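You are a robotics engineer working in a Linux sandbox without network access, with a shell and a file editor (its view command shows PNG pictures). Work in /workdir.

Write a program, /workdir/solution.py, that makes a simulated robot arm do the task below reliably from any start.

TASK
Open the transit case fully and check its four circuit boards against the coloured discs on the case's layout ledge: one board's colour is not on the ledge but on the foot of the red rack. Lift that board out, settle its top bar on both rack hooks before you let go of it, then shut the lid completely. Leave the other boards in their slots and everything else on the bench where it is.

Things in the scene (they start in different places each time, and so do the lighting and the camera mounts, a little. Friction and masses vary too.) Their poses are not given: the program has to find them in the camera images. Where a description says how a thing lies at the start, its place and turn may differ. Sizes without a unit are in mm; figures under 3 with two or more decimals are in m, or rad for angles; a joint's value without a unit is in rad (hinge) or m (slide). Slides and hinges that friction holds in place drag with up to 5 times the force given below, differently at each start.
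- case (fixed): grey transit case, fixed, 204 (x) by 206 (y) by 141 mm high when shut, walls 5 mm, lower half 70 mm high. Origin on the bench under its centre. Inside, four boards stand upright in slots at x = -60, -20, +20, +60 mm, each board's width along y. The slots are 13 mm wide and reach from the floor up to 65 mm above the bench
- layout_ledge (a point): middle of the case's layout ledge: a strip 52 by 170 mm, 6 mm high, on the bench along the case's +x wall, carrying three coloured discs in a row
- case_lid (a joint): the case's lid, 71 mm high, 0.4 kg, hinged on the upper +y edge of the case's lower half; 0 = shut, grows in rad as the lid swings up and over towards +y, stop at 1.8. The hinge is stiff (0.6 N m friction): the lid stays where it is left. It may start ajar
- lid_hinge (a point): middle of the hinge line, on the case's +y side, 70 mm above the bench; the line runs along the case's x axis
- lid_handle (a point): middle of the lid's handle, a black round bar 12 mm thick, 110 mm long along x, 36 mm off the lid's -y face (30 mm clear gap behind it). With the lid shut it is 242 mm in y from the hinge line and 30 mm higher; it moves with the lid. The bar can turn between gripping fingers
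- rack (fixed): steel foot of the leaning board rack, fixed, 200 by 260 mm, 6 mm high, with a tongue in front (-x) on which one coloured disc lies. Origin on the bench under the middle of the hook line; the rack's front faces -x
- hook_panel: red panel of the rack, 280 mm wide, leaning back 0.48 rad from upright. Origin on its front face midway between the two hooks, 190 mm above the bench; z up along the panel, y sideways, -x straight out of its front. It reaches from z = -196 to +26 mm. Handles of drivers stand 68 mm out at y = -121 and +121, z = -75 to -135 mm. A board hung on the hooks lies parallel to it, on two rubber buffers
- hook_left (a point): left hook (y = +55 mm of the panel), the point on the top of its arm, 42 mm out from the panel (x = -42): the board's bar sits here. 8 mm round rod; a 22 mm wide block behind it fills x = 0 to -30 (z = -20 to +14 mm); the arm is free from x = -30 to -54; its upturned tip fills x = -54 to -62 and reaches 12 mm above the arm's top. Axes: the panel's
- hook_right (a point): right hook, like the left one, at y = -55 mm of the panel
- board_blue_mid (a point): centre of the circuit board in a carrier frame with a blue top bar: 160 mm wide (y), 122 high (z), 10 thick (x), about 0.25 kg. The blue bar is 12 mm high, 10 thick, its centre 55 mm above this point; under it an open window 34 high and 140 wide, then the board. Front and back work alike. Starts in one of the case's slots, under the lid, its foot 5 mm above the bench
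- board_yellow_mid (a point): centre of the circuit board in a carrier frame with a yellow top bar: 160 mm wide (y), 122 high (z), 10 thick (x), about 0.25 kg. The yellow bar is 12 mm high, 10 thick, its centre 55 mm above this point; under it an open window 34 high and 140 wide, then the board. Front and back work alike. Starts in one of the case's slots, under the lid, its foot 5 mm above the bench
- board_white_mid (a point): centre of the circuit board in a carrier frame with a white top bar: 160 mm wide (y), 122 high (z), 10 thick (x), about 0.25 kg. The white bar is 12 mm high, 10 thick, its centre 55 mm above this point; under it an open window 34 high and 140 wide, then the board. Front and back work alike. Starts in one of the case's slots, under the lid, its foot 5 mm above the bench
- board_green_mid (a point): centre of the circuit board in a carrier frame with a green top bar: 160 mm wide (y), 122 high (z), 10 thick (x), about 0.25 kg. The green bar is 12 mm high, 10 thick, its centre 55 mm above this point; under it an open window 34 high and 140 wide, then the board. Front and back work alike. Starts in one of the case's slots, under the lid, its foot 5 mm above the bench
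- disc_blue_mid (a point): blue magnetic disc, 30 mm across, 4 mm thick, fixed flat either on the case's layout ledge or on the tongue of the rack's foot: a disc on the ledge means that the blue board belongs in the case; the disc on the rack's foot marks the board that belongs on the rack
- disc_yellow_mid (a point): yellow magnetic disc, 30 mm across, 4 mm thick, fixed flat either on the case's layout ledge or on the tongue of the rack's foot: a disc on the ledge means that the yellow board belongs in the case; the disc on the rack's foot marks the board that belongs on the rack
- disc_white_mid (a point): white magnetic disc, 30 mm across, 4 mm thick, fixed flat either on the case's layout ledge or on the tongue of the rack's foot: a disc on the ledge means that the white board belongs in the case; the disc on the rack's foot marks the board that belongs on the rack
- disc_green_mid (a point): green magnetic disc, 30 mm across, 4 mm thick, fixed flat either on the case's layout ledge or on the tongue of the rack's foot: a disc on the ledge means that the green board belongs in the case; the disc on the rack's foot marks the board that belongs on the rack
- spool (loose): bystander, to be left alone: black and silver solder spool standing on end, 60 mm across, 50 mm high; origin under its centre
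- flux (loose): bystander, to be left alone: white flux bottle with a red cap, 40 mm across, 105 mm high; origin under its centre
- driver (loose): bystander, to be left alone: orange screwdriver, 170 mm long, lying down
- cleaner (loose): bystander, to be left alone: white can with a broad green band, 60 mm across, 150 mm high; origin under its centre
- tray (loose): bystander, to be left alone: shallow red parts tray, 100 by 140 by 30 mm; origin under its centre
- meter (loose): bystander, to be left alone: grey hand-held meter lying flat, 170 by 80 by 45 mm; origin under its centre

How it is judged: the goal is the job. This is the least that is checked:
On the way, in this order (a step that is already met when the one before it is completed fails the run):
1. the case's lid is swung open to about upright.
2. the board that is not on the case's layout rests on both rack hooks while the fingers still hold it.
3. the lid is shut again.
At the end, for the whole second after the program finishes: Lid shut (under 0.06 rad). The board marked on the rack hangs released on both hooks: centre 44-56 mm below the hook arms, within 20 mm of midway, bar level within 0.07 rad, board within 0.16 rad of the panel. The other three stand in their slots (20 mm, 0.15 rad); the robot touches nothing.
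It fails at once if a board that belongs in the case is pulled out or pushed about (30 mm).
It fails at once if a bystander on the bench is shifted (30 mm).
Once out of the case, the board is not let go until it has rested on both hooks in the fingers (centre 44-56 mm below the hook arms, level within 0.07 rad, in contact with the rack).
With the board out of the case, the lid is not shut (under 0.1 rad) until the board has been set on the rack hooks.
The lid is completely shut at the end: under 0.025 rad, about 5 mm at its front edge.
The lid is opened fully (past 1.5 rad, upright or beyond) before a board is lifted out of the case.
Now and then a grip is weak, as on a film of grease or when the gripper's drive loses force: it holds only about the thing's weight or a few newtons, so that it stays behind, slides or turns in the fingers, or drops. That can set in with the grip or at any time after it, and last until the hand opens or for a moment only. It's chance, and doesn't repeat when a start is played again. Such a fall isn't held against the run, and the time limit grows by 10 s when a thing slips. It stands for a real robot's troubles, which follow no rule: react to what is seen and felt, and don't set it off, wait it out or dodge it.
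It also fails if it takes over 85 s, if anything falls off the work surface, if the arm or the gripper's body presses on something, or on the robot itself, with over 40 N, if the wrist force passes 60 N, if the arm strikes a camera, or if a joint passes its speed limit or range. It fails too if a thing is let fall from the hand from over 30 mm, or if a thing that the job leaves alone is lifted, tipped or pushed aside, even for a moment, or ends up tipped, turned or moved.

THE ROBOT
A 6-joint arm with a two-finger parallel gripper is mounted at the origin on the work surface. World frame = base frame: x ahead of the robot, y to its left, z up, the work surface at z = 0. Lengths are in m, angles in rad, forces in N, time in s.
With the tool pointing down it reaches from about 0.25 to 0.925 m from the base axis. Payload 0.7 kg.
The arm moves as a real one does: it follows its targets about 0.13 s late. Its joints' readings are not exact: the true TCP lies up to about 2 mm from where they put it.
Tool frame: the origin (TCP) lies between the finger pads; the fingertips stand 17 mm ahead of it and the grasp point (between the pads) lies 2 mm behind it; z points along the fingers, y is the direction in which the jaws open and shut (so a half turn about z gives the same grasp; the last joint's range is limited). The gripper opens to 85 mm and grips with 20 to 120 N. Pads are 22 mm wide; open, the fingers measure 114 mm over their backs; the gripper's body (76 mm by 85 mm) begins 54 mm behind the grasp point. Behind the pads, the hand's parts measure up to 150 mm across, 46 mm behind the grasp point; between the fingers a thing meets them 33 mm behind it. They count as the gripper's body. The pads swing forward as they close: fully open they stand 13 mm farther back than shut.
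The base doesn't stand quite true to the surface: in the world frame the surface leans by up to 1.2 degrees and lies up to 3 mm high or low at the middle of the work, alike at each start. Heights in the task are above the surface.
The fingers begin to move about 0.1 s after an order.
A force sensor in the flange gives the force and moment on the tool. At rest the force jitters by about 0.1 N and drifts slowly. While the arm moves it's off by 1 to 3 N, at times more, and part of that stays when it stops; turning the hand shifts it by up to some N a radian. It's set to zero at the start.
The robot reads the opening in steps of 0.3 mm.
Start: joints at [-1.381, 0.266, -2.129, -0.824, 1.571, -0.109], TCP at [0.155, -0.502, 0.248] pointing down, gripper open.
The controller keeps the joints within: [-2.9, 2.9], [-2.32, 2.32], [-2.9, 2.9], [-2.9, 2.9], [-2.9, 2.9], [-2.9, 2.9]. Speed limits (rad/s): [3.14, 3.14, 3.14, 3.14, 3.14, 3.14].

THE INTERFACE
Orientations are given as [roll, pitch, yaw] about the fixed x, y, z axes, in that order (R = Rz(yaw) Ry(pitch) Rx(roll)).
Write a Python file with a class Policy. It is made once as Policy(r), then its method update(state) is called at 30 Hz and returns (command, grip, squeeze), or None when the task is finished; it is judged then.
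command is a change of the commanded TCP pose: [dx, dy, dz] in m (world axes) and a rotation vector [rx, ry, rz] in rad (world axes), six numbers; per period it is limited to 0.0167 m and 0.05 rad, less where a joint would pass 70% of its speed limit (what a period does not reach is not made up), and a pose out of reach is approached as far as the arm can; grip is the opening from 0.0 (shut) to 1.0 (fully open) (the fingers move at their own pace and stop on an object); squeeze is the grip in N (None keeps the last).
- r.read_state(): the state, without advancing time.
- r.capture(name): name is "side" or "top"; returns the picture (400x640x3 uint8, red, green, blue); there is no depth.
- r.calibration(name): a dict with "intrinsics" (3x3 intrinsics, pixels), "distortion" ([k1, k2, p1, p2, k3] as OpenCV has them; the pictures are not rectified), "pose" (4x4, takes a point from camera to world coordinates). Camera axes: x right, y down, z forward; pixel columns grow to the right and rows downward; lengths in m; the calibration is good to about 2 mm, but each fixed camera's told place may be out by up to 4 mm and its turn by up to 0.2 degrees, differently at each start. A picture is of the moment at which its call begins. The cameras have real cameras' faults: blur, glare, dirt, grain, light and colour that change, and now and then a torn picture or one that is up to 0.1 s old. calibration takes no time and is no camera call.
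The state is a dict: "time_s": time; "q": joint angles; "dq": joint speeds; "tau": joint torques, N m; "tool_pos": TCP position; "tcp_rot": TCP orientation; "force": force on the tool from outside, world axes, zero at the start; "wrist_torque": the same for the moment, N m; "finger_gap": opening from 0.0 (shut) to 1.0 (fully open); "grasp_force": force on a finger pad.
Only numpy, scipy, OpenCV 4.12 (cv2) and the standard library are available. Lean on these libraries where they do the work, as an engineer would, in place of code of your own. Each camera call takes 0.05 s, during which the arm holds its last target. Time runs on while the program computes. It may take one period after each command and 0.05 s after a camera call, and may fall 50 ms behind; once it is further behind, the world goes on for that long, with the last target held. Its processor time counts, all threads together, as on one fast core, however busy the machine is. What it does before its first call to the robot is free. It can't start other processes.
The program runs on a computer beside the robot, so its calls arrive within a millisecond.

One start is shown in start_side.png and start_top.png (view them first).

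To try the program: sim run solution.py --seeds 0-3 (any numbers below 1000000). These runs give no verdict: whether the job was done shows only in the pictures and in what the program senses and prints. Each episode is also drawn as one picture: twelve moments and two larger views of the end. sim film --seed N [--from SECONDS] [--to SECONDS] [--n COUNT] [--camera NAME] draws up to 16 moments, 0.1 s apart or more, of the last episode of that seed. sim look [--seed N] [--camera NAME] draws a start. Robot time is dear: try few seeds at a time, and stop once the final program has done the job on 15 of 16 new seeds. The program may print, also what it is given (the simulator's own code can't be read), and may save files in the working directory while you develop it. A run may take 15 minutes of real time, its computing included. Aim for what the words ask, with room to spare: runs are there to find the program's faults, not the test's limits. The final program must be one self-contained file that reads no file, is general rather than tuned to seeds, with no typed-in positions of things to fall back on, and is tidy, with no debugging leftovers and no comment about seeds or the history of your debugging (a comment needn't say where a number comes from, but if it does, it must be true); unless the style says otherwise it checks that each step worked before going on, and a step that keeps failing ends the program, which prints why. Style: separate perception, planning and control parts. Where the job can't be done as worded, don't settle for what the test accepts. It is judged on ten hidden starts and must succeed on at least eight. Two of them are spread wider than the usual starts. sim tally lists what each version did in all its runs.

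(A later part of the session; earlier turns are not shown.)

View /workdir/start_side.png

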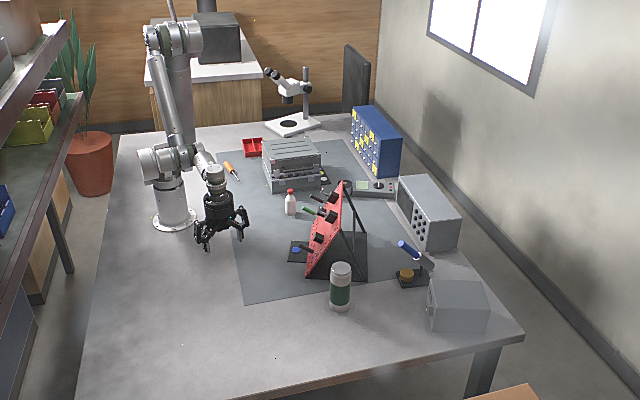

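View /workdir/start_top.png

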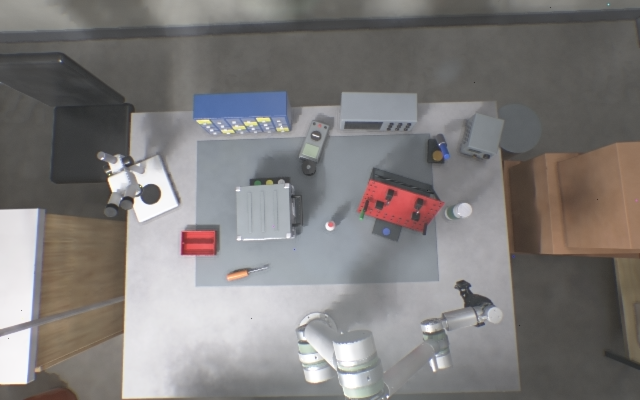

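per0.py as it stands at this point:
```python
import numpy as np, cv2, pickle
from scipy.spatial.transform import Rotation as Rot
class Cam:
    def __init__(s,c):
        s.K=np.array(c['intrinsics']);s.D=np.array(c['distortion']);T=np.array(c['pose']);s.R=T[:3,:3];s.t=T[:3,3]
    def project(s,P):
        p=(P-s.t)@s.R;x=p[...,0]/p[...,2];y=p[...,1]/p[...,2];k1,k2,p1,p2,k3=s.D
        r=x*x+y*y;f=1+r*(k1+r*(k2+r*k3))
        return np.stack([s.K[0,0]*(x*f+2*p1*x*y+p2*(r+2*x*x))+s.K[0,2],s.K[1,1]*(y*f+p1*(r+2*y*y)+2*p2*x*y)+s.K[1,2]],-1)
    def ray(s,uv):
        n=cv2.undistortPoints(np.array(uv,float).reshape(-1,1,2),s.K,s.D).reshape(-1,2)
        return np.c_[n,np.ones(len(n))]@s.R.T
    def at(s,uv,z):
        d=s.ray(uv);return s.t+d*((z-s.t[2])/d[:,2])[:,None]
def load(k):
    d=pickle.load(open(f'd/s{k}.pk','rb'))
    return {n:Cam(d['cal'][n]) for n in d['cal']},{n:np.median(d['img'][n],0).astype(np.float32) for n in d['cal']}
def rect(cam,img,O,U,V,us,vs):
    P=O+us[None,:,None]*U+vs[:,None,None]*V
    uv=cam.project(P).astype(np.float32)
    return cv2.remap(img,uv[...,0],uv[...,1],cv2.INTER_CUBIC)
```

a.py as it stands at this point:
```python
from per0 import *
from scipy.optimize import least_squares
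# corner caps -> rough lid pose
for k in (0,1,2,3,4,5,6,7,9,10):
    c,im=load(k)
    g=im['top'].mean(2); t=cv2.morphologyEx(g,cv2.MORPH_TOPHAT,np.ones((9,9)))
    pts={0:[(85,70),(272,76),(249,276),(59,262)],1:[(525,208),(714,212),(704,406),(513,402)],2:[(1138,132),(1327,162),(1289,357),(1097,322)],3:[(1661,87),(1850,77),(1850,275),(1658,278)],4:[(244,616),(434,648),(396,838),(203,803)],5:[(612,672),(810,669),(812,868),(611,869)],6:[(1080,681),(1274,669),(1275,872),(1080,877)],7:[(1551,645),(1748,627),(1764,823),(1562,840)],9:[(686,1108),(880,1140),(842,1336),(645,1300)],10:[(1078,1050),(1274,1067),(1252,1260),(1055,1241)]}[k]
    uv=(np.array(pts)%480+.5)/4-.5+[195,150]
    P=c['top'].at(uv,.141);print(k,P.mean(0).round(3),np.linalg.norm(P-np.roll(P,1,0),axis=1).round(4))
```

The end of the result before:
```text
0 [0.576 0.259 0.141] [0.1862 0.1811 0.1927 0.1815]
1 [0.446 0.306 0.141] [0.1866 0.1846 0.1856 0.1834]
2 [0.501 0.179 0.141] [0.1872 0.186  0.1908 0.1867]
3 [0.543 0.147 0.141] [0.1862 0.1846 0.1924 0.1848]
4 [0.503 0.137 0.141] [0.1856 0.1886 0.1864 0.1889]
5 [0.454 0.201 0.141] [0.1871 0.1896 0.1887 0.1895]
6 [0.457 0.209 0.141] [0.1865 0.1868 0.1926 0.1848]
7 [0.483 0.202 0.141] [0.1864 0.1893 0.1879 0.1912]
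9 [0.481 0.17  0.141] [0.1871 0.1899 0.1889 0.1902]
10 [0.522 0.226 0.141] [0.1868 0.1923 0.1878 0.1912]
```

```bash
cd /workdir; cat > a.py <<'E'
from per0 import *
from scipy.optimize import least_squares,minimize
from scipy.ndimage import map_coordinates as mc
PT={0:[(85,70),(272,76),(249,276),(59,262)],1:[(525,208),(714,212),(704,406),(513,402)],2:[(1138,132),(1327,162),(1289,357),(1097,322)],3:[(1661,87),(1850,77),(1850,275),(1658,278)],4:[(244,616),(434,648),(396,838),(203,803)],5:[(612,672),(810,669),(812,868),(611,869)],6:[(1080,681),(1274,669),(1275,872),(1080,877)],7:[(1551,645),(1748,627),(1764,823),(1562,840)],9:[(686,1108),(880,1140),(842,1336),(645,1300)],10:[(1078,1050),(1274,1067),(1252,1260),(1055,1241)]}
H=np.array([0,.103,.07])
def W(P,p,lid):
    P=np.array(P,float)
    if lid:P=(P-H)@Rot.from_rotvec([-p[4],0,0]).as_matrix().T+H
    return P@Rot.from_rotvec([0,0,p[3]]).as_matrix().T+p[:3]
a,b=.102,.103
E={'side':[(1,(-a,-b,.141),(a,-b,.141)),(1,(-a,b,.141),(a,b,.141)),(1,(-a,-b,.141),(-a,b,.141)),(1,(a,-b,.141),(a,b,.141)),(0,(-a,-b,0),(a,-b,0)),(0,(-a,-b,0),(-a,-b,.07)),(0,(a,-b,0),(a,-b,.07)),(1,(a,-b,.07),(a,-b,.141)),(1,(-a,-b,.07),(-a,-b,.141))],
'top':[(1,(-a,-b,.141),(a,-b,.141)),(1,(-a,b,.141),(a,b,.141)),(1,(-a,-b,.141),(-a,b,.141)),(1,(a,-b,.141),(a,b,.141)),(0,(.154,-.085,.006),(.154,.085,.006))]}
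res={}
for k in PT:
    c,im=load(k);uv=(np.array(PT[k])%480+.5)/4-.5+[195,150]
    G={n:[cv2.Sobel(cv2.GaussianBlur(np.log(im[n].mean(2)+20),(0,0),.8),-1,*d)/8 for d in((1,0),(0,1))] for n in im}
    def sc(p,n):
        s=0
        for lid,A,B in E[n]:
            u=c[n].project(W(np.linspace(A,B,22)[2:-2],p,lid));t=u[-1]-u[0];L=np.linalg.norm(t);t/=L
            r=abs(mc(G[n][0],u.T[::-1],order=3,prefilter=False)*t[1]-mc(G[n][1],u.T[::-1],order=3,prefilter=False)*t[0]);s+=L*np.mean(r/(r+.05))
        return s
    best=None
    for an in np.arange(0,.3,.05):
        q=.094
        f=least_squares(lambda x:(c['top'].project(W([(q,q,.143),(q,-q,.143),(-q,-q,.143),(-q,q,.143)],np.r_[x[:2],0,x[2],an],1))-uv).ravel(),[.5,.2,0]).x
        S=np.array([.003,.003,.003,.01,.02]);p0=np.r_[f[:2],0,f[2],an]
        r=minimize(lambda d:-sc(p0+d*S,'side')-sc(p0+d*S,'top'),np.zeros(5),method='Nelder-Mead',options=dict(initial_simplex=np.vstack([np.zeros(5),np.eye(5)]),xatol=.05,fatol=.05))
        if best is None or r.fun<best[0]:best=(r.fun,p0+r.x*S)
    print(k,best[0].round(),best[1].round(4));res[k]=best[1]
pickle.dump(res,open('rough.pk','wb'))
out=[]
g=np.arange(-.17,.17,.0005)
for n,lid,O,U,V in [('top',1,(0,0,.141),(1,0,0),(0,-1,0)),('top',0,(0,0,.008),(1,0,0),(0,-1,0)),('top',1,(0,0,.1),(1,0,0),(0,-1,0)),('side',1,(0,0,.141),(1,0,0),(0,-1,0)),('side',1,(0,-.103,.1),(1,0,0),(0,0,-1)),('side',0,(0,-.103,.1),(1,0,0),(0,0,-1))]:
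    A=0
    for k,p in res.items():
        c,im=load(k);o=W(O,p,lid);A=A+rect(c[n],im[n],o,W(np.add(O,U),p,lid)-o,W(np.add(O,V),p,lid)-o,g,g)
    A=cv2.normalize(A,None,0,255,cv2.NORM_MINMAX).astype(np.uint8)
    for i in range(0,680,20):
        for j in range(0,680,20):A[i,j]=(255,255,0)
    for i in range(40,680,100):
        for j in range(40,680,100):cv2.circle(A,(i,j),2,(255,0,0),-1)
    out.append(A)
cv2.imwrite('t.png',np.vstack([np.hstack(out[:3]),np.hstack(out[3:])])[...,::-1])
E
python3 a.py
```

View /workdir/t.png

```text
0 -220.0 [ 0.5702  0.2409 -0.0012 -0.1076  0.1924]
1 -242.0 [ 0.4465  0.2961 -0.0019 -0.0177  0.1117]
2 -284.0 [ 0.4977  0.1664  0.0091 -0.1586  0.1194]
3 -291.0 [ 0.5415  0.1329 -0.0035  0.0225  0.1556]
4 -262.0 [ 0.5013  0.1323  0.     -0.1791  0.064 ]
5 -246.0 [ 0.451   0.1989  0.0075 -0.01    0.0036]
6 -266.0 [0.458  0.1903 0.008  0.0696 0.1658]
7 -247.0 [ 0.4843  0.2014 -0.0022  0.1077  0.0198]
9 -222.0 [ 0.4773  0.1679  0.0049 -0.1603  0.0305]
10 -238.0 [ 0.5166  0.2225  0.0072 -0.0762  0.0142]
```

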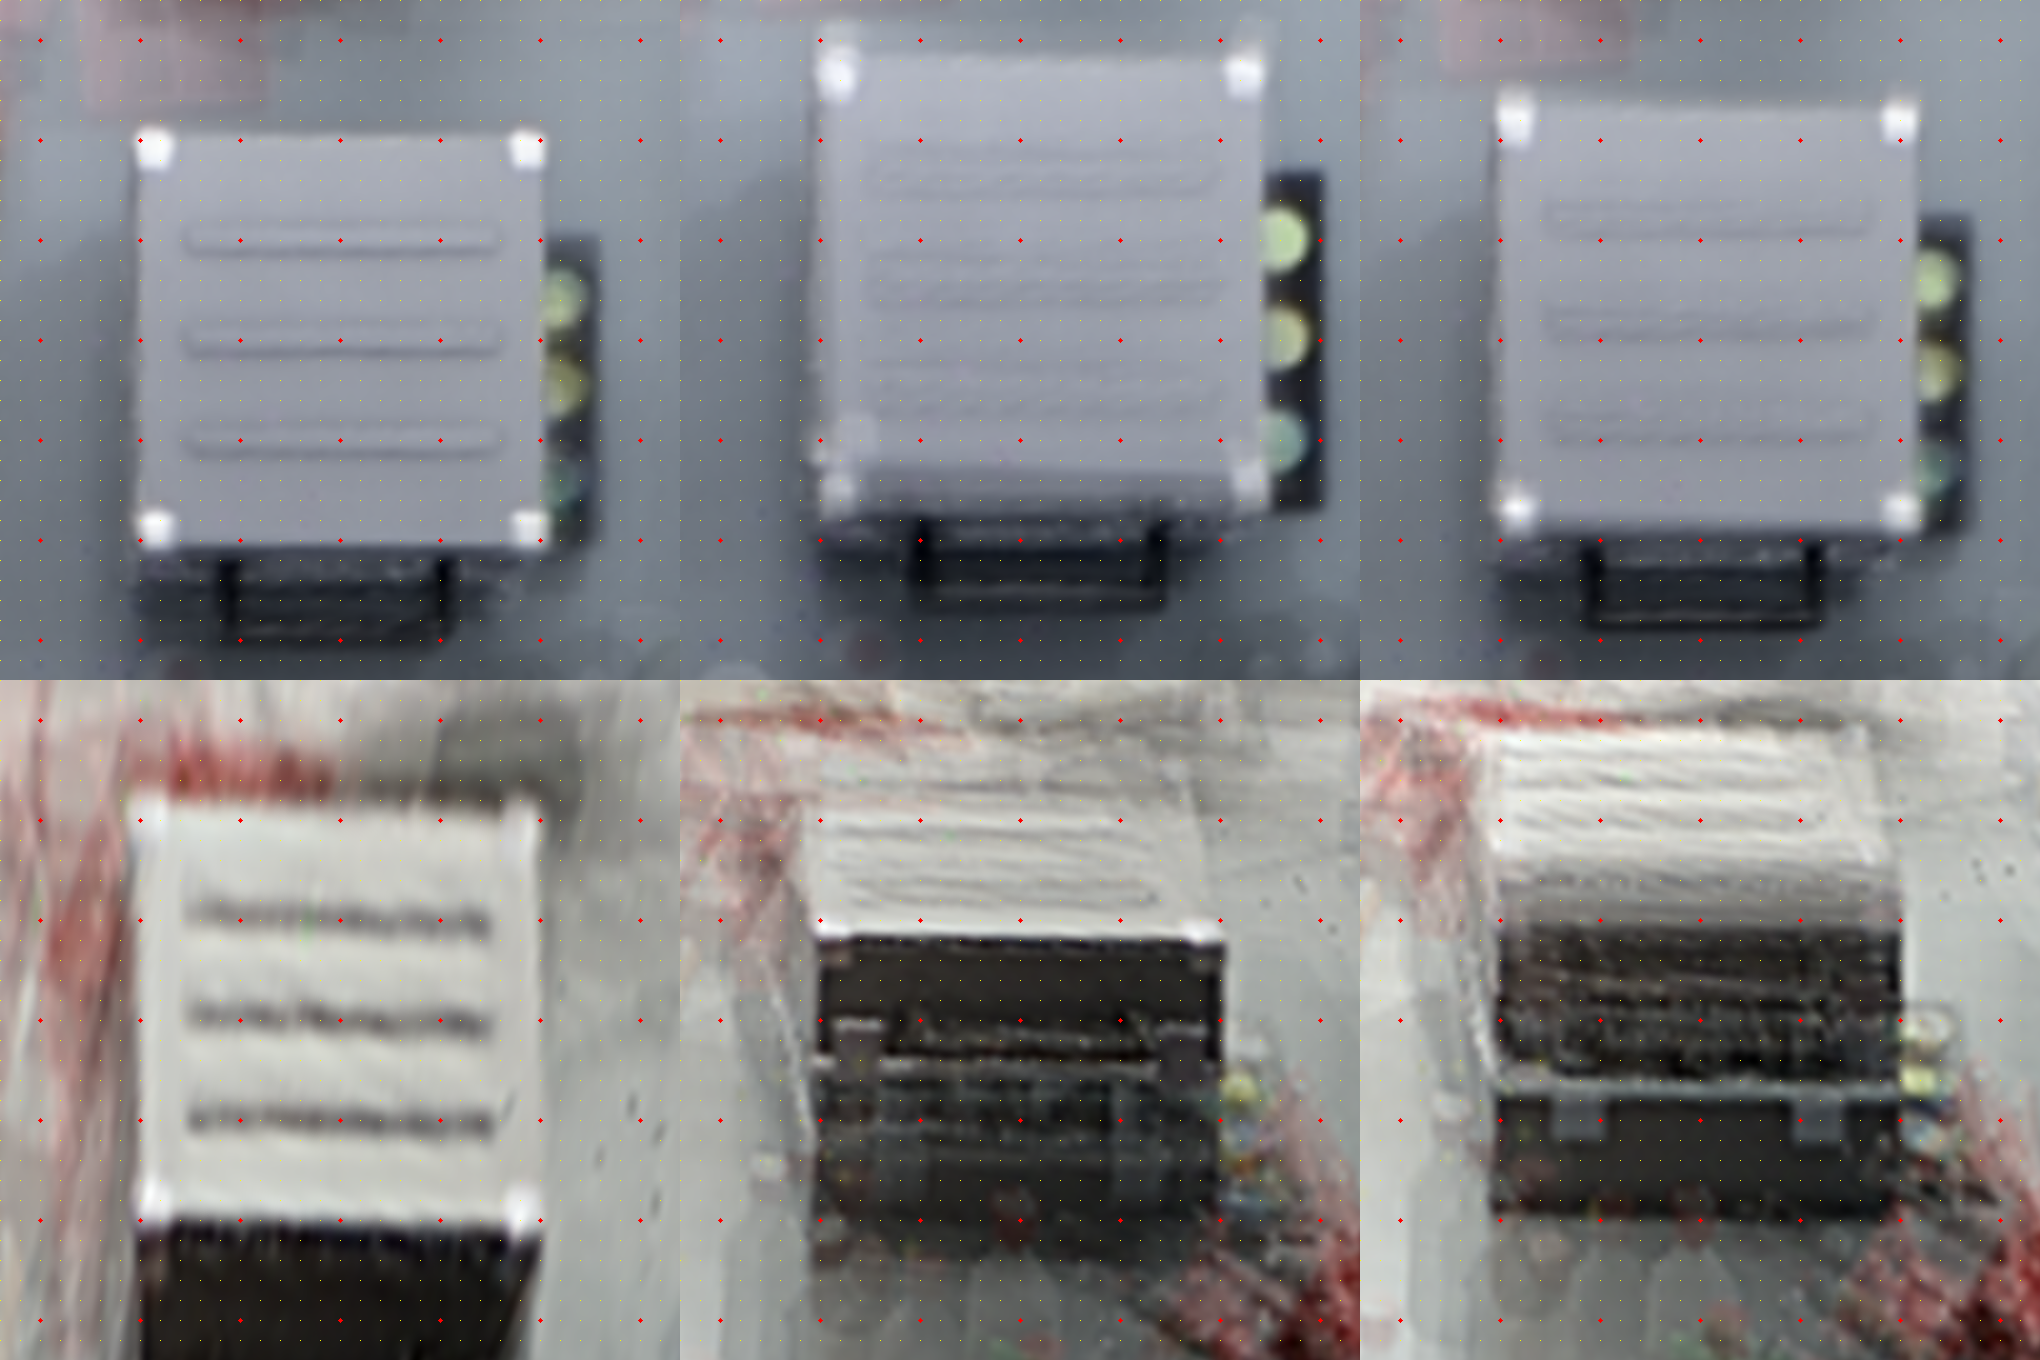

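```bash
cd /workdir; cat > p1.py <<'E'
"""Open the transit case, hang the marked circuit board on the rack, shut the case.

Three parts: perception (pictures -> poses and colours), planning (poses -> tool
poses) and control (tool poses and forces -> commands).  Units: m, rad, N, s.
"""
from collections import deque, namedtuple
from dataclasses import dataclass
from itertools import permutations

import cv2
import numpy as np
from scipy.optimize import differential_evolution
from scipy.spatial.transform import Rotation

cv2.setNumThreads(1)

X, Y, Z = np.eye(3)

# Sizes of the things, each in its own frame.
CASE_HALF_X, CASE_HALF_Y, CASE_RIM_Z, LID_TOP_Z = 0.102, 0.103, 0.070, 0.141
HINGE = np.array([0.0, CASE_HALF_Y, CASE_RIM_Z])
HANDLE = HINGE + [0.0, -0.242, 0.030]
LID_STOP = 1.8
SLOTS_X = (-0.060, -0.020, 0.020, 0.060)
BAR_Z = 0.121                   # middle of the bar of a board that stands in its slot
LEDGE_DISCS = np.array([[0.132, y, 0.010] for y in (-0.05, 0.0, 0.05)])
PANEL_LEAN, PANEL_Z = 0.48, 0.190
PANEL_HALF_Y, PANEL_BOTTOM, PANEL_TOP, PANEL_THICK = 0.140, -0.196, 0.026, 0.006
RACK_DISC = np.array([-0.135, 0.0, 0.010])
HOOK_SEAT_X, HOOK_TIP_X = -0.042, -0.062
COLOURS = ("blue", "yellow", "white", "green")

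# Calibration of the cell: the bench top in the base frame, z = a x + b y + c.
BENCH_PLANE = np.array([0.0, 0.0, 0.0])


class StepFailed(Exception):
    """A step could not be done; the message says why."""


def turn(axis, angle):
    """Rotation matrix (or matrices, for an array of angles) about a unit axis."""
    return Rotation.from_rotvec(np.multiply.outer(angle, axis)).as_matrix()


def bench_z(x, y):
    return BENCH_PLANE[0] * x + BENCH_PLANE[1] * y + BENCH_PLANE[2]


BENCH_TILT = Rotation.from_rotvec([BENCH_PLANE[1], -BENCH_PLANE[0], 0.0]).as_matrix()


@dataclass
class Frame:
    """A rigid pose; pos and rot may carry a leading axis of many poses."""
    pos: np.ndarray
    rot: np.ndarray

    @staticmethod
    def on_bench(x, y, yaw):
        return Frame(np.stack([x, y, bench_z(x, y)], -1), BENCH_TILT @ turn(Z, yaw))

    def to_world(self, points):
        points = np.asarray(points, float)
        origin = self.pos if points.ndim == 1 else self.pos[..., None, :]
        return points @ np.swapaxes(self.rot, -1, -2) + origin

    def to_local(self, point):
        return (point - self.pos) @ self.rot

    def child(self, pos, rot=np.eye(3)):
        return Frame(self.pos + np.einsum("...ij,...j->...i", self.rot, pos), self.rot @ rot)

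    def moved(self, offset):
        return Frame(self.pos + offset, self.rot)


def lid_frame(case, angle):
    """The lid's frame; it is the case's own when the lid is shut."""
    swing = turn(-X, angle)
    return case.child(HINGE - swing @ HINGE, swing)


def panel_frame(rack):
    return rack.child(PANEL_Z * Z, turn(Y, PANEL_LEAN))


# ============================================================== perception

class View:
    """One calibrated camera and its latest picture."""

    def __init__(self, calibration):
        self.matrix = np.array(calibration["intrinsics"], float)
        self.distortion = np.array(calibration["distortion"], float)
        pose = np.array(calibration["pose"], float)
        self.pos, self.rot = pose[:3, 3], pose[:3, :3]
        self.rgb = self.light = self.red = None

    def set_pictures(self, pictures):
        """Merge a burst; the median removes grain and torn pictures."""
        self.rgb = np.median(np.array(pictures), axis=0).astype(np.float32)
        soft = cv2.GaussianBlur(self.rgb, (0, 0), 0.6)
        grey = soft.mean(axis=2)
        self.light = grey / (cv2.blur(grey, (15, 15)) + 20.0)
        self.red = np.maximum(soft[..., 0] - soft[..., 1:].max(axis=2), 0.0) / 255.0

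    def project(self, points):
        p = (points - self.pos) @ self.rot
        x, y = p[..., 0] / p[..., 2], p[..., 1] / p[..., 2]
        k1, k2, p1, p2, k3 = self.distortion
        r2 = x * x + y * y
        radial = 1 + r2 * (k1 + r2 * (k2 + r2 * k3))
        u = x * radial + 2 * p1 * x * y + p2 * (r2 + 2 * x * x)
        v = y * radial + 2 * p2 * x * y + p1 * (r2 + 2 * y * y)
        return np.stack([u, v], -1) * np.diag(self.matrix)[:2] + self.matrix[:2, 2]

    def at_height(self, pixels, z):
        """Where the rays through the pixels meet the level plane at z."""
        flat = cv2.undistortPoints(np.asarray(pixels, float).reshape(-1, 1, 2), self.matrix, self.distortion)
        rays = np.c_[flat[:, 0], np.ones(len(flat))] @ self.rot.T
        return self.pos + rays * ((z - self.pos[2]) / rays[:, 2:])

    def colours_at(self, points):
        return sample(self.rgb, self.project(points))


def sample(image, pixels):
    """Bilinear look-up at an array of (u, v) pixels."""
    grid = pixels.astype(np.float32).reshape(len(pixels), -1, 2)
    values = cv2.remap(image, grid, None, cv2.INTER_LINEAR, borderMode=cv2.BORDER_REPLICATE)
    return values.reshape(pixels.shape[:-1] + image.shape[2:])


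# Weights of three picture samples taken across an edge: to its left, on it, to its right.
PROFILES = {"step": (1.0, 0.0, -1.0), "brighter_left": (1.0, 0.0, -1.0),
            "dark_line": (1.0, -2.0, 1.0), "bright_line": (-1.0, 2.0, -1.0)}


class Edges:
    """Straight features of one rigid part, and how well a picture shows them at given poses."""

    def __init__(self, features, channel="light", contrast=0.12):
        ends, kinds = [], []
        for kind, start, end in features:
            pieces = max(1, round(np.linalg.norm(np.subtract(end, start)) / 0.04))
            knots = np.linspace(start, end, pieces + 1)
            ends += zip(knots[:-1], knots[1:])
            kinds += [kind] * pieces
        self.ends = np.array(ends).reshape(-1, 3)
        self.profile = np.array([PROFILES[kind] for kind in kinds], np.float32)
        self.either_way = np.array([kind == "step" for kind in kinds])
        self.channel, self.contrast = channel, contrast

    def score(self, view, frames, shift=0.0):
        """Length of edge (pixels) that the picture bears out, for each pose."""
        pixels = (view.project(frames.to_world(self.ends)) + shift).astype(np.float32)
        start, along = pixels[:, 0::2], pixels[:, 1::2] - pixels[:, 0::2]
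        length = np.linalg.norm(along, axis=-1) + 1e-6
        left = along[..., ::-1] * np.float32([1, -1]) / length[..., None]
        points = start[:, :, None] + along[:, :, None] * np.float32([0.125, 0.375, 0.625, 0.875])[:, None]
        image = getattr(view, self.channel)
        response = sum(self.profile[:, i] * sample(image, points + side * left[:, :, None]).mean(axis=-1)
                       for i, side in enumerate((1.1, 0.0, -1.1)))
        response = np.where(self.either_way, np.abs(response), response)
        return (length * response / (np.abs(response) + self.contrast)).sum(axis=1)


def outline(kind, corners):
    return [(kind, corners[i - 1], corners[i]) for i in range(len(corners))]


def case_edges():
    """Edges of the nearly shut case for each camera: (lower half, lid)."""
    a, b, rim, top = CASE_HALF_X, CASE_HALF_Y, CASE_RIM_Z, LID_TOP_Z
    lid = outline("step", [(-a, -b, top), (a, -b, top), (a, b, top), (-a, b, top)])
    lid += [("dark_line", (-0.075, y - 0.0065, top + 0.0015), (0.075, y - 0.0065, top + 0.0015))
            for y in (-0.05, 0.0, 0.05)]
    ledge = [("brighter_left", (0.151, 0.085, 0.006), (0.151, -0.085, 0.006)),
             ("brighter_left", (0.130, 0.085, 0.006), (0.151, 0.085, 0.006)),
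             ("brighter_left", (0.151, -0.085, 0.006), (0.130, -0.085, 0.006))]
    handle = [("dark_line", HANDLE + [x, 0.0, 0.0], HANDLE + [x, 0.030, 0.0]) for x in (-0.055, 0.055)]
    front = [("step", (-a, -b, 0.0), (a, -b, 0.0)),
             ("bright_line", (-a, -b, rim - 0.001), (a, -b, rim - 0.001))]
    front += [("step", (x, -b, 0.0), (x, -b, rim)) for x in (-a, a)]
    front += [("step", (x, -b - 0.003, 0.040), (x, -b - 0.003, 0.060)) for x in (-0.072, -0.048, 0.048, 0.072)]
    lid_front = [("step", (x, -b, rim), (x, -b, top)) for x in (-a, a)]
    return {"top": (Edges(ledge), Edges(lid + handle)), "side": (Edges(front), Edges(lid + lid_front))}


def panel_edges():
    """Outline of the red panel for each camera, running anticlockwise round the red."""
    w, low, high, back = PANEL_HALF_Y, PANEL_BOTTOM, PANEL_TOP, PANEL_THICK
    top = outline("brighter_left", [(0, w, low), (0, -w, low), (back, -w, high), (back, w, high)])
    side = [("brighter_left", (back, -w, low), (back, -w, high)),
            ("brighter_left", (back, -w, high), (back, w, high)),
            ("brighter_left", (0, w, high), (0, w, low)),
            ("brighter_left", (0, w, low), (0, -w, low))]
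    return {"top": Edges(top, "red", 0.15), "side": Edges(side, "red", 0.15)}


def maximise(score, centre, reach, rounds):
    """Best parameters in a box; score takes one array of trial values per parameter."""
    centre, reach = np.asarray(centre), np.asarray(reach)
    result = differential_evolution(
        lambda p: -score(*p), list(zip(centre - reach, centre + reach)), popsize=12, maxiter=rounds,
        strategy="randtobest1bin", recombination=0.9, mutation=(0.4, 0.9), tol=1e-3, polish=False,
        vectorized=True, updating="deferred", seed=0)
    return result.x, -result.fun


class Perception:
    """Finds the case, its lid, the rack and the boards in the two fixed cameras."""

    SHIFT_LIMIT = 4.5           # pixels by which the two cameras may disagree
    SHIFT_COST = 0.6

    def __init__(self, robot):
        self.robot = robot
        self.views = {name: View(robot.calibration(name)) for name in ("top", "side")}
        self.top, self.side = self.views["top"], self.views["side"]
        self.case_edges, self.panel_edges = case_edges(), panel_edges()

    def look(self, names=("top", "side"), count=5):
        bursts = [[self.robot.capture(name) for name in names] for _ in range(count)]
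        for name, pictures in zip(names, zip(*bursts)):
            self.views[name].set_pictures(pictures)

    def split_disagreement(self, point, shift):
        """Move (x, y) of a point placed by the top camera that shares out the side camera's shift."""
        nudged = point + 0.001 * np.eye(3)[:2]
        jacobian = np.vstack([(view.project(nudged) - view.project(point)).T / 0.001
                              for view in (self.top, self.side)])
        return np.linalg.lstsq(jacobian, np.r_[0.0, 0.0, shift], rcond=None)[0]

    def lid_candidates(self, count=4):
        """Places (x, y, yaw) where the top picture shows a square with three ribs."""
        cell, height = 0.004, LID_TOP_Z + 0.012
        steps = np.arange(-170, 171) * cell
        grid = np.stack([*np.meshgrid(steps, steps), np.zeros((len(steps),) * 2)], -1)
        middle = self.top.at_height([self.top.matrix[:2, 2]], height)[0]

        def strength(image, kernel, along, contrast, signed=False):
            response = cv2.blur(cv2.filter2D(image, -1, np.float32(kernel)), along)
            response = np.maximum(response, 0) if signed else np.abs(response)
            return cv2.dilate(response / (response + contrast), np.ones((3, 3)))

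        def gathered(image, columns, rows):
            return sum(np.roll(image, (-round(y / cell), -round(x / cell)), (0, 1)) for x in columns for y in rows)

        spread, found = (-0.08, -0.04, 0.0, 0.04, 0.08), []
        for yaw in np.arange(-0.8, 0.81, 0.08):
            points = grid @ turn(Z, yaw).T + middle
            flat = sample(self.top.light, self.top.project(points))
            total = (gathered(strength(flat, [[1, 0, -1]], (1, 9), 0.1), (-0.1, 0.1), spread)
                     + gathered(strength(flat, [[1], [0], [-1]], (9, 1), 0.1), spread, (-0.1, 0.1))
                     + gathered(strength(flat, [[1], [-2], [1]], (9, 1), 0.03, True),
                                (-0.056, -0.02, 0.02, 0.056), (-0.056, -0.008, 0.044)))
            distance = np.hypot(points[..., 0], points[..., 1])
            peaks = (total == cv2.dilate(total, np.ones((15, 15)))) & (distance > 0.25) & (distance < 0.8)
            found += [(value, *point[:2], yaw) for value, point in zip(total[peaks], points[peaks])]
        chosen = []
        for _, *place in sorted(found, reverse=True):
            if all(np.hypot(place[0] - other[0], place[1] - other[1]) > 0.03 for other in chosen):
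                chosen.append(place)
                if len(chosen) == count:
                    break
        return chosen

    def find_case(self):
        """The case's frame and the angle of its lid."""
        def score(x, y, yaw, angle, du, dv):
            case = Frame.on_bench(x, y, yaw)
            shifts = {"top": 0.0, "side": np.stack([du, dv], -1)[:, None]}
            parts = (case, lid_frame(case, angle))
            return sum(edges.score(view, part, shifts[name]) for name, view in self.views.items()
                       for edges, part in zip(self.case_edges[name], parts)) - self.SHIFT_COST * (du**2 + dv**2)

        def fit(place, angle, rounds):
            x, y, yaw = place
            drift = 0.105 * (angle - 0.1) + 0.008        # the lid's top moves back as it opens
            centre = [x + drift * np.sin(yaw), y - drift * np.cos(yaw), yaw, angle, 0, 0]
            return maximise(score, centre, [0.014, 0.018, 0.08, 0.1, self.SHIFT_LIMIT, self.SHIFT_LIMIT], rounds)

        place = max(self.lid_candidates(), key=lambda place: fit(place, 0.12, 12)[1])
        best, support = max((fit(place, angle, 45) for angle in (0.07, 0.17, 0.3)), key=lambda f: f[1])
        self.dbg = best, support
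        if support < 100:
            raise StepFailed("the case is not to be seen")
        x, y, yaw, angle = best[:4]
        dx, dy = self.split_disagreement(np.array([x, y, 0.1]), best[4:])
        return Frame.on_bench(x + dx, y + dy, yaw), max(angle, 0.0)

    def find_rack(self):
        """The rack's frame."""
        def score(x, y, yaw, du, dv):
            panel = panel_frame(Frame.on_bench(x, y, yaw))
            return (self.panel_edges["top"].score(self.top, panel)
                    + self.panel_edges["side"].score(self.side, panel, np.stack([du, dv], -1)[:, None])
                    - self.SHIFT_COST * (du**2 + dv**2))

        rgb = cv2.GaussianBlur(self.top.rgb, (0, 0), 1.0)
        mask = (self.top.red > 0.12) & (rgb[..., 1] - rgb[..., 2] < 0.25 * 255 * self.top.red)
        contours = cv2.findContours(mask.astype(np.uint8), cv2.RETR_EXTERNAL, cv2.CHAIN_APPROX_NONE)[0]
        middle = panel_frame(Frame(np.zeros(3), np.eye(3))).to_world((PANEL_TOP + PANEL_BOTTOM) / 2 * Z)
        fits = []
        for contour in sorted(contours, key=cv2.contourArea, reverse=True)[:3]:
            points = self.top.at_height(contour, middle[2])[:, :2].astype(np.float32)
            centre, size, degrees = cv2.minAreaRect(points)
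            if 0.2 < max(size) < 0.4:
                yaw = (np.radians(degrees) + np.pi / 2 * (size[0] < size[1])) % np.pi - np.pi / 2
                x, y = centre - middle[0] * np.array([np.cos(yaw), np.sin(yaw)])
                fits.append(maximise(score, [x, y, yaw, 0, 0], [0.02, 0.025, 0.12, *[self.SHIFT_LIMIT] * 2], 60))
        best, support = max(fits, key=lambda f: f[1], default=(None, 0.0))
        self.dbg = best, support
        if support < 80:
            raise StepFailed("the rack is not to be seen")
        x, y, yaw = best[:3]
        dx, dy = self.split_disagreement(np.array([x, y, 0.1]), best[3:])
        return Frame.on_bench(x + dx, y + dy, yaw)
E
cat > b.py <<'E'
import pickle,time,sys,glob
from p1 import *
np.set_printoptions(precision=4,suppress=True,linewidth=160)
class R:
    def __init__(s,d):s.d=d;s.i=0
    def calibration(s,n):return s.d['cal'][n]
    def capture(s,n):s.i+=1;return s.d['img'][n][s.i//2%len(s.d['img'][n])]
def P(k):
    p=Perception(R(pickle.load(open(f'd/s{k}.pk','rb'))));p.look(count=4);return p
if __name__=='__main__':
  A=[0]*6;g=np.arange(-.17,.17,.0005);U,V=np.meshgrid(g,-g);O=0*U
  for k in range(12):
    t=time.process_time();p=P(k);t0=time.process_time();c,a=p.find_case();d=p.dbg;t1=time.process_time();r=p.find_rack();e=p.dbg
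    print(k,d[0],round(d[1]),e[0],round(e[1]),np.round([t0-t,t1-t0,time.process_time()-t1],2))
    r=Frame.on_bench(*e[0][:3]);pf=panel_frame(r);c=Frame.on_bench(*d[0][:3])
    for i,(v,f,pts,sh) in enumerate([(p.top,pf,(O,-U,V-.08),0),(p.top,r,(V-.05,-U,O+.008),0),(p.top,pf,(O-.03,-U,V-.08),0),(p.side,r,(U,O-.14,V+.1),e[0][3:]),(p.top,c,(U,V,O+.008),0),(p.side,c,(U,O-.103,V+.1),d[0][4:])]):
        A[i]=A[i]+sample(v.rgb,v.project(f.to_world(np.stack(pts,-1).reshape(-1,3))).reshape(680,680,2)+sh)
  out=[]
  for a in A:
    a=cv2.normalize(a,None,0,255,cv2.NORM_MINMAX).astype(np.uint8);a[::20,::20]=(255,255,0)
    for i in range(40,680,100):
        for j in range(40,680,100):cv2.circle(a,(i,j),2,(0,255,255),-1)
    out.append(a)
  cv2.imwrite('t.png',np.vstack([np.hstack(out[:3]),np.hstack(out[3:])])[...,::-1])
E
OPENBLAS_NUM_THREADS=1 python3 b.py
```

View /workdir/t.png

```text
0 [ 0.5733  0.2395 -0.1034  0.1976 -1.6494 -0.0879] 439 [ 0.591  -0.2551 -0.269  -1.2846  0.7536] 237 [0.08 0.49 0.03]
1 [ 0.4443  0.2953 -0.0615  0.1215  1.5937  0.2696] 456 [ 0.4976 -0.2695 -0.0355  1.6471  1.704 ] 238 [0.07 0.48 0.03]
2 [ 0.4984  0.1659 -0.1784  0.137   0.125  -1.4184] 503 [ 0.5615 -0.3039 -0.4238  0.3254 -0.962 ] 239 [0.08 0.47 0.03]
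3 [ 0.542   0.1318  0.0212  0.1635 -0.4038  0.8331] 534 [ 0.5806 -0.3721 -0.3692 -0.1283  0.953 ] 243 [0.08 0.5  0.03]
4 [ 0.502   0.1292 -0.1819  0.079  -0.6944  0.1615] 483 [ 0.5029 -0.408  -0.3576  0.0731  0.7471] 227 [0.07 0.52 0.04]
5 [ 0.453   0.1984 -0.0053  0.0236 -1.1174 -1.3209] 454 [ 0.4925 -0.3322 -0.3192 -1.2985  0.0926] 229 [0.08 0.51 0.03]
6 [ 0.4584  0.1926  0.0442  0.1743  1.076  -1.3929] 505 [ 0.4705 -0.364   0.036   0.9853 -0.8495] 251 [0.07 0.51 0.04]
7 [0.4847 0.1991 0.1025 0.0325 0.0837 0.3865] 454 [ 0.5628 -0.3872 -0.2538 -0.0328  0.6889] 231 [0.07 0.5  0.03]
8 [ 0.474   0.2505  0.0477  0.1631 -2.9393 -1.2452] 409 [ 0.5216 -0.2519 -0.4429 -2.5239 -1.0987] 204 [0.08 0.55 0.03]
9 [ 0.4785  0.1664 -0.1653  0.043  -0.8442 -0.7799] 435 [ 0.5224 -0.3013 -0.0463 -1.5116  0.1446] 254 [0.07 0.56 0.03]
10 [ 0.5225  0.2226 -0.0733  0.0265 -2.1345 -1.1735] 460 [ 0.55   -0.2535 -0.1362 -1.9064 -0.8364] 227 [0.07 0.52 0.03]
11 [ 0.5235  0.2849 -0.0314  0.0741  0.4156 -1.5111] 305 [ 0.5021 -0.2455 -0.4224  0.6473 -1.1945] 201 [0.06 0.51 0.03]
```

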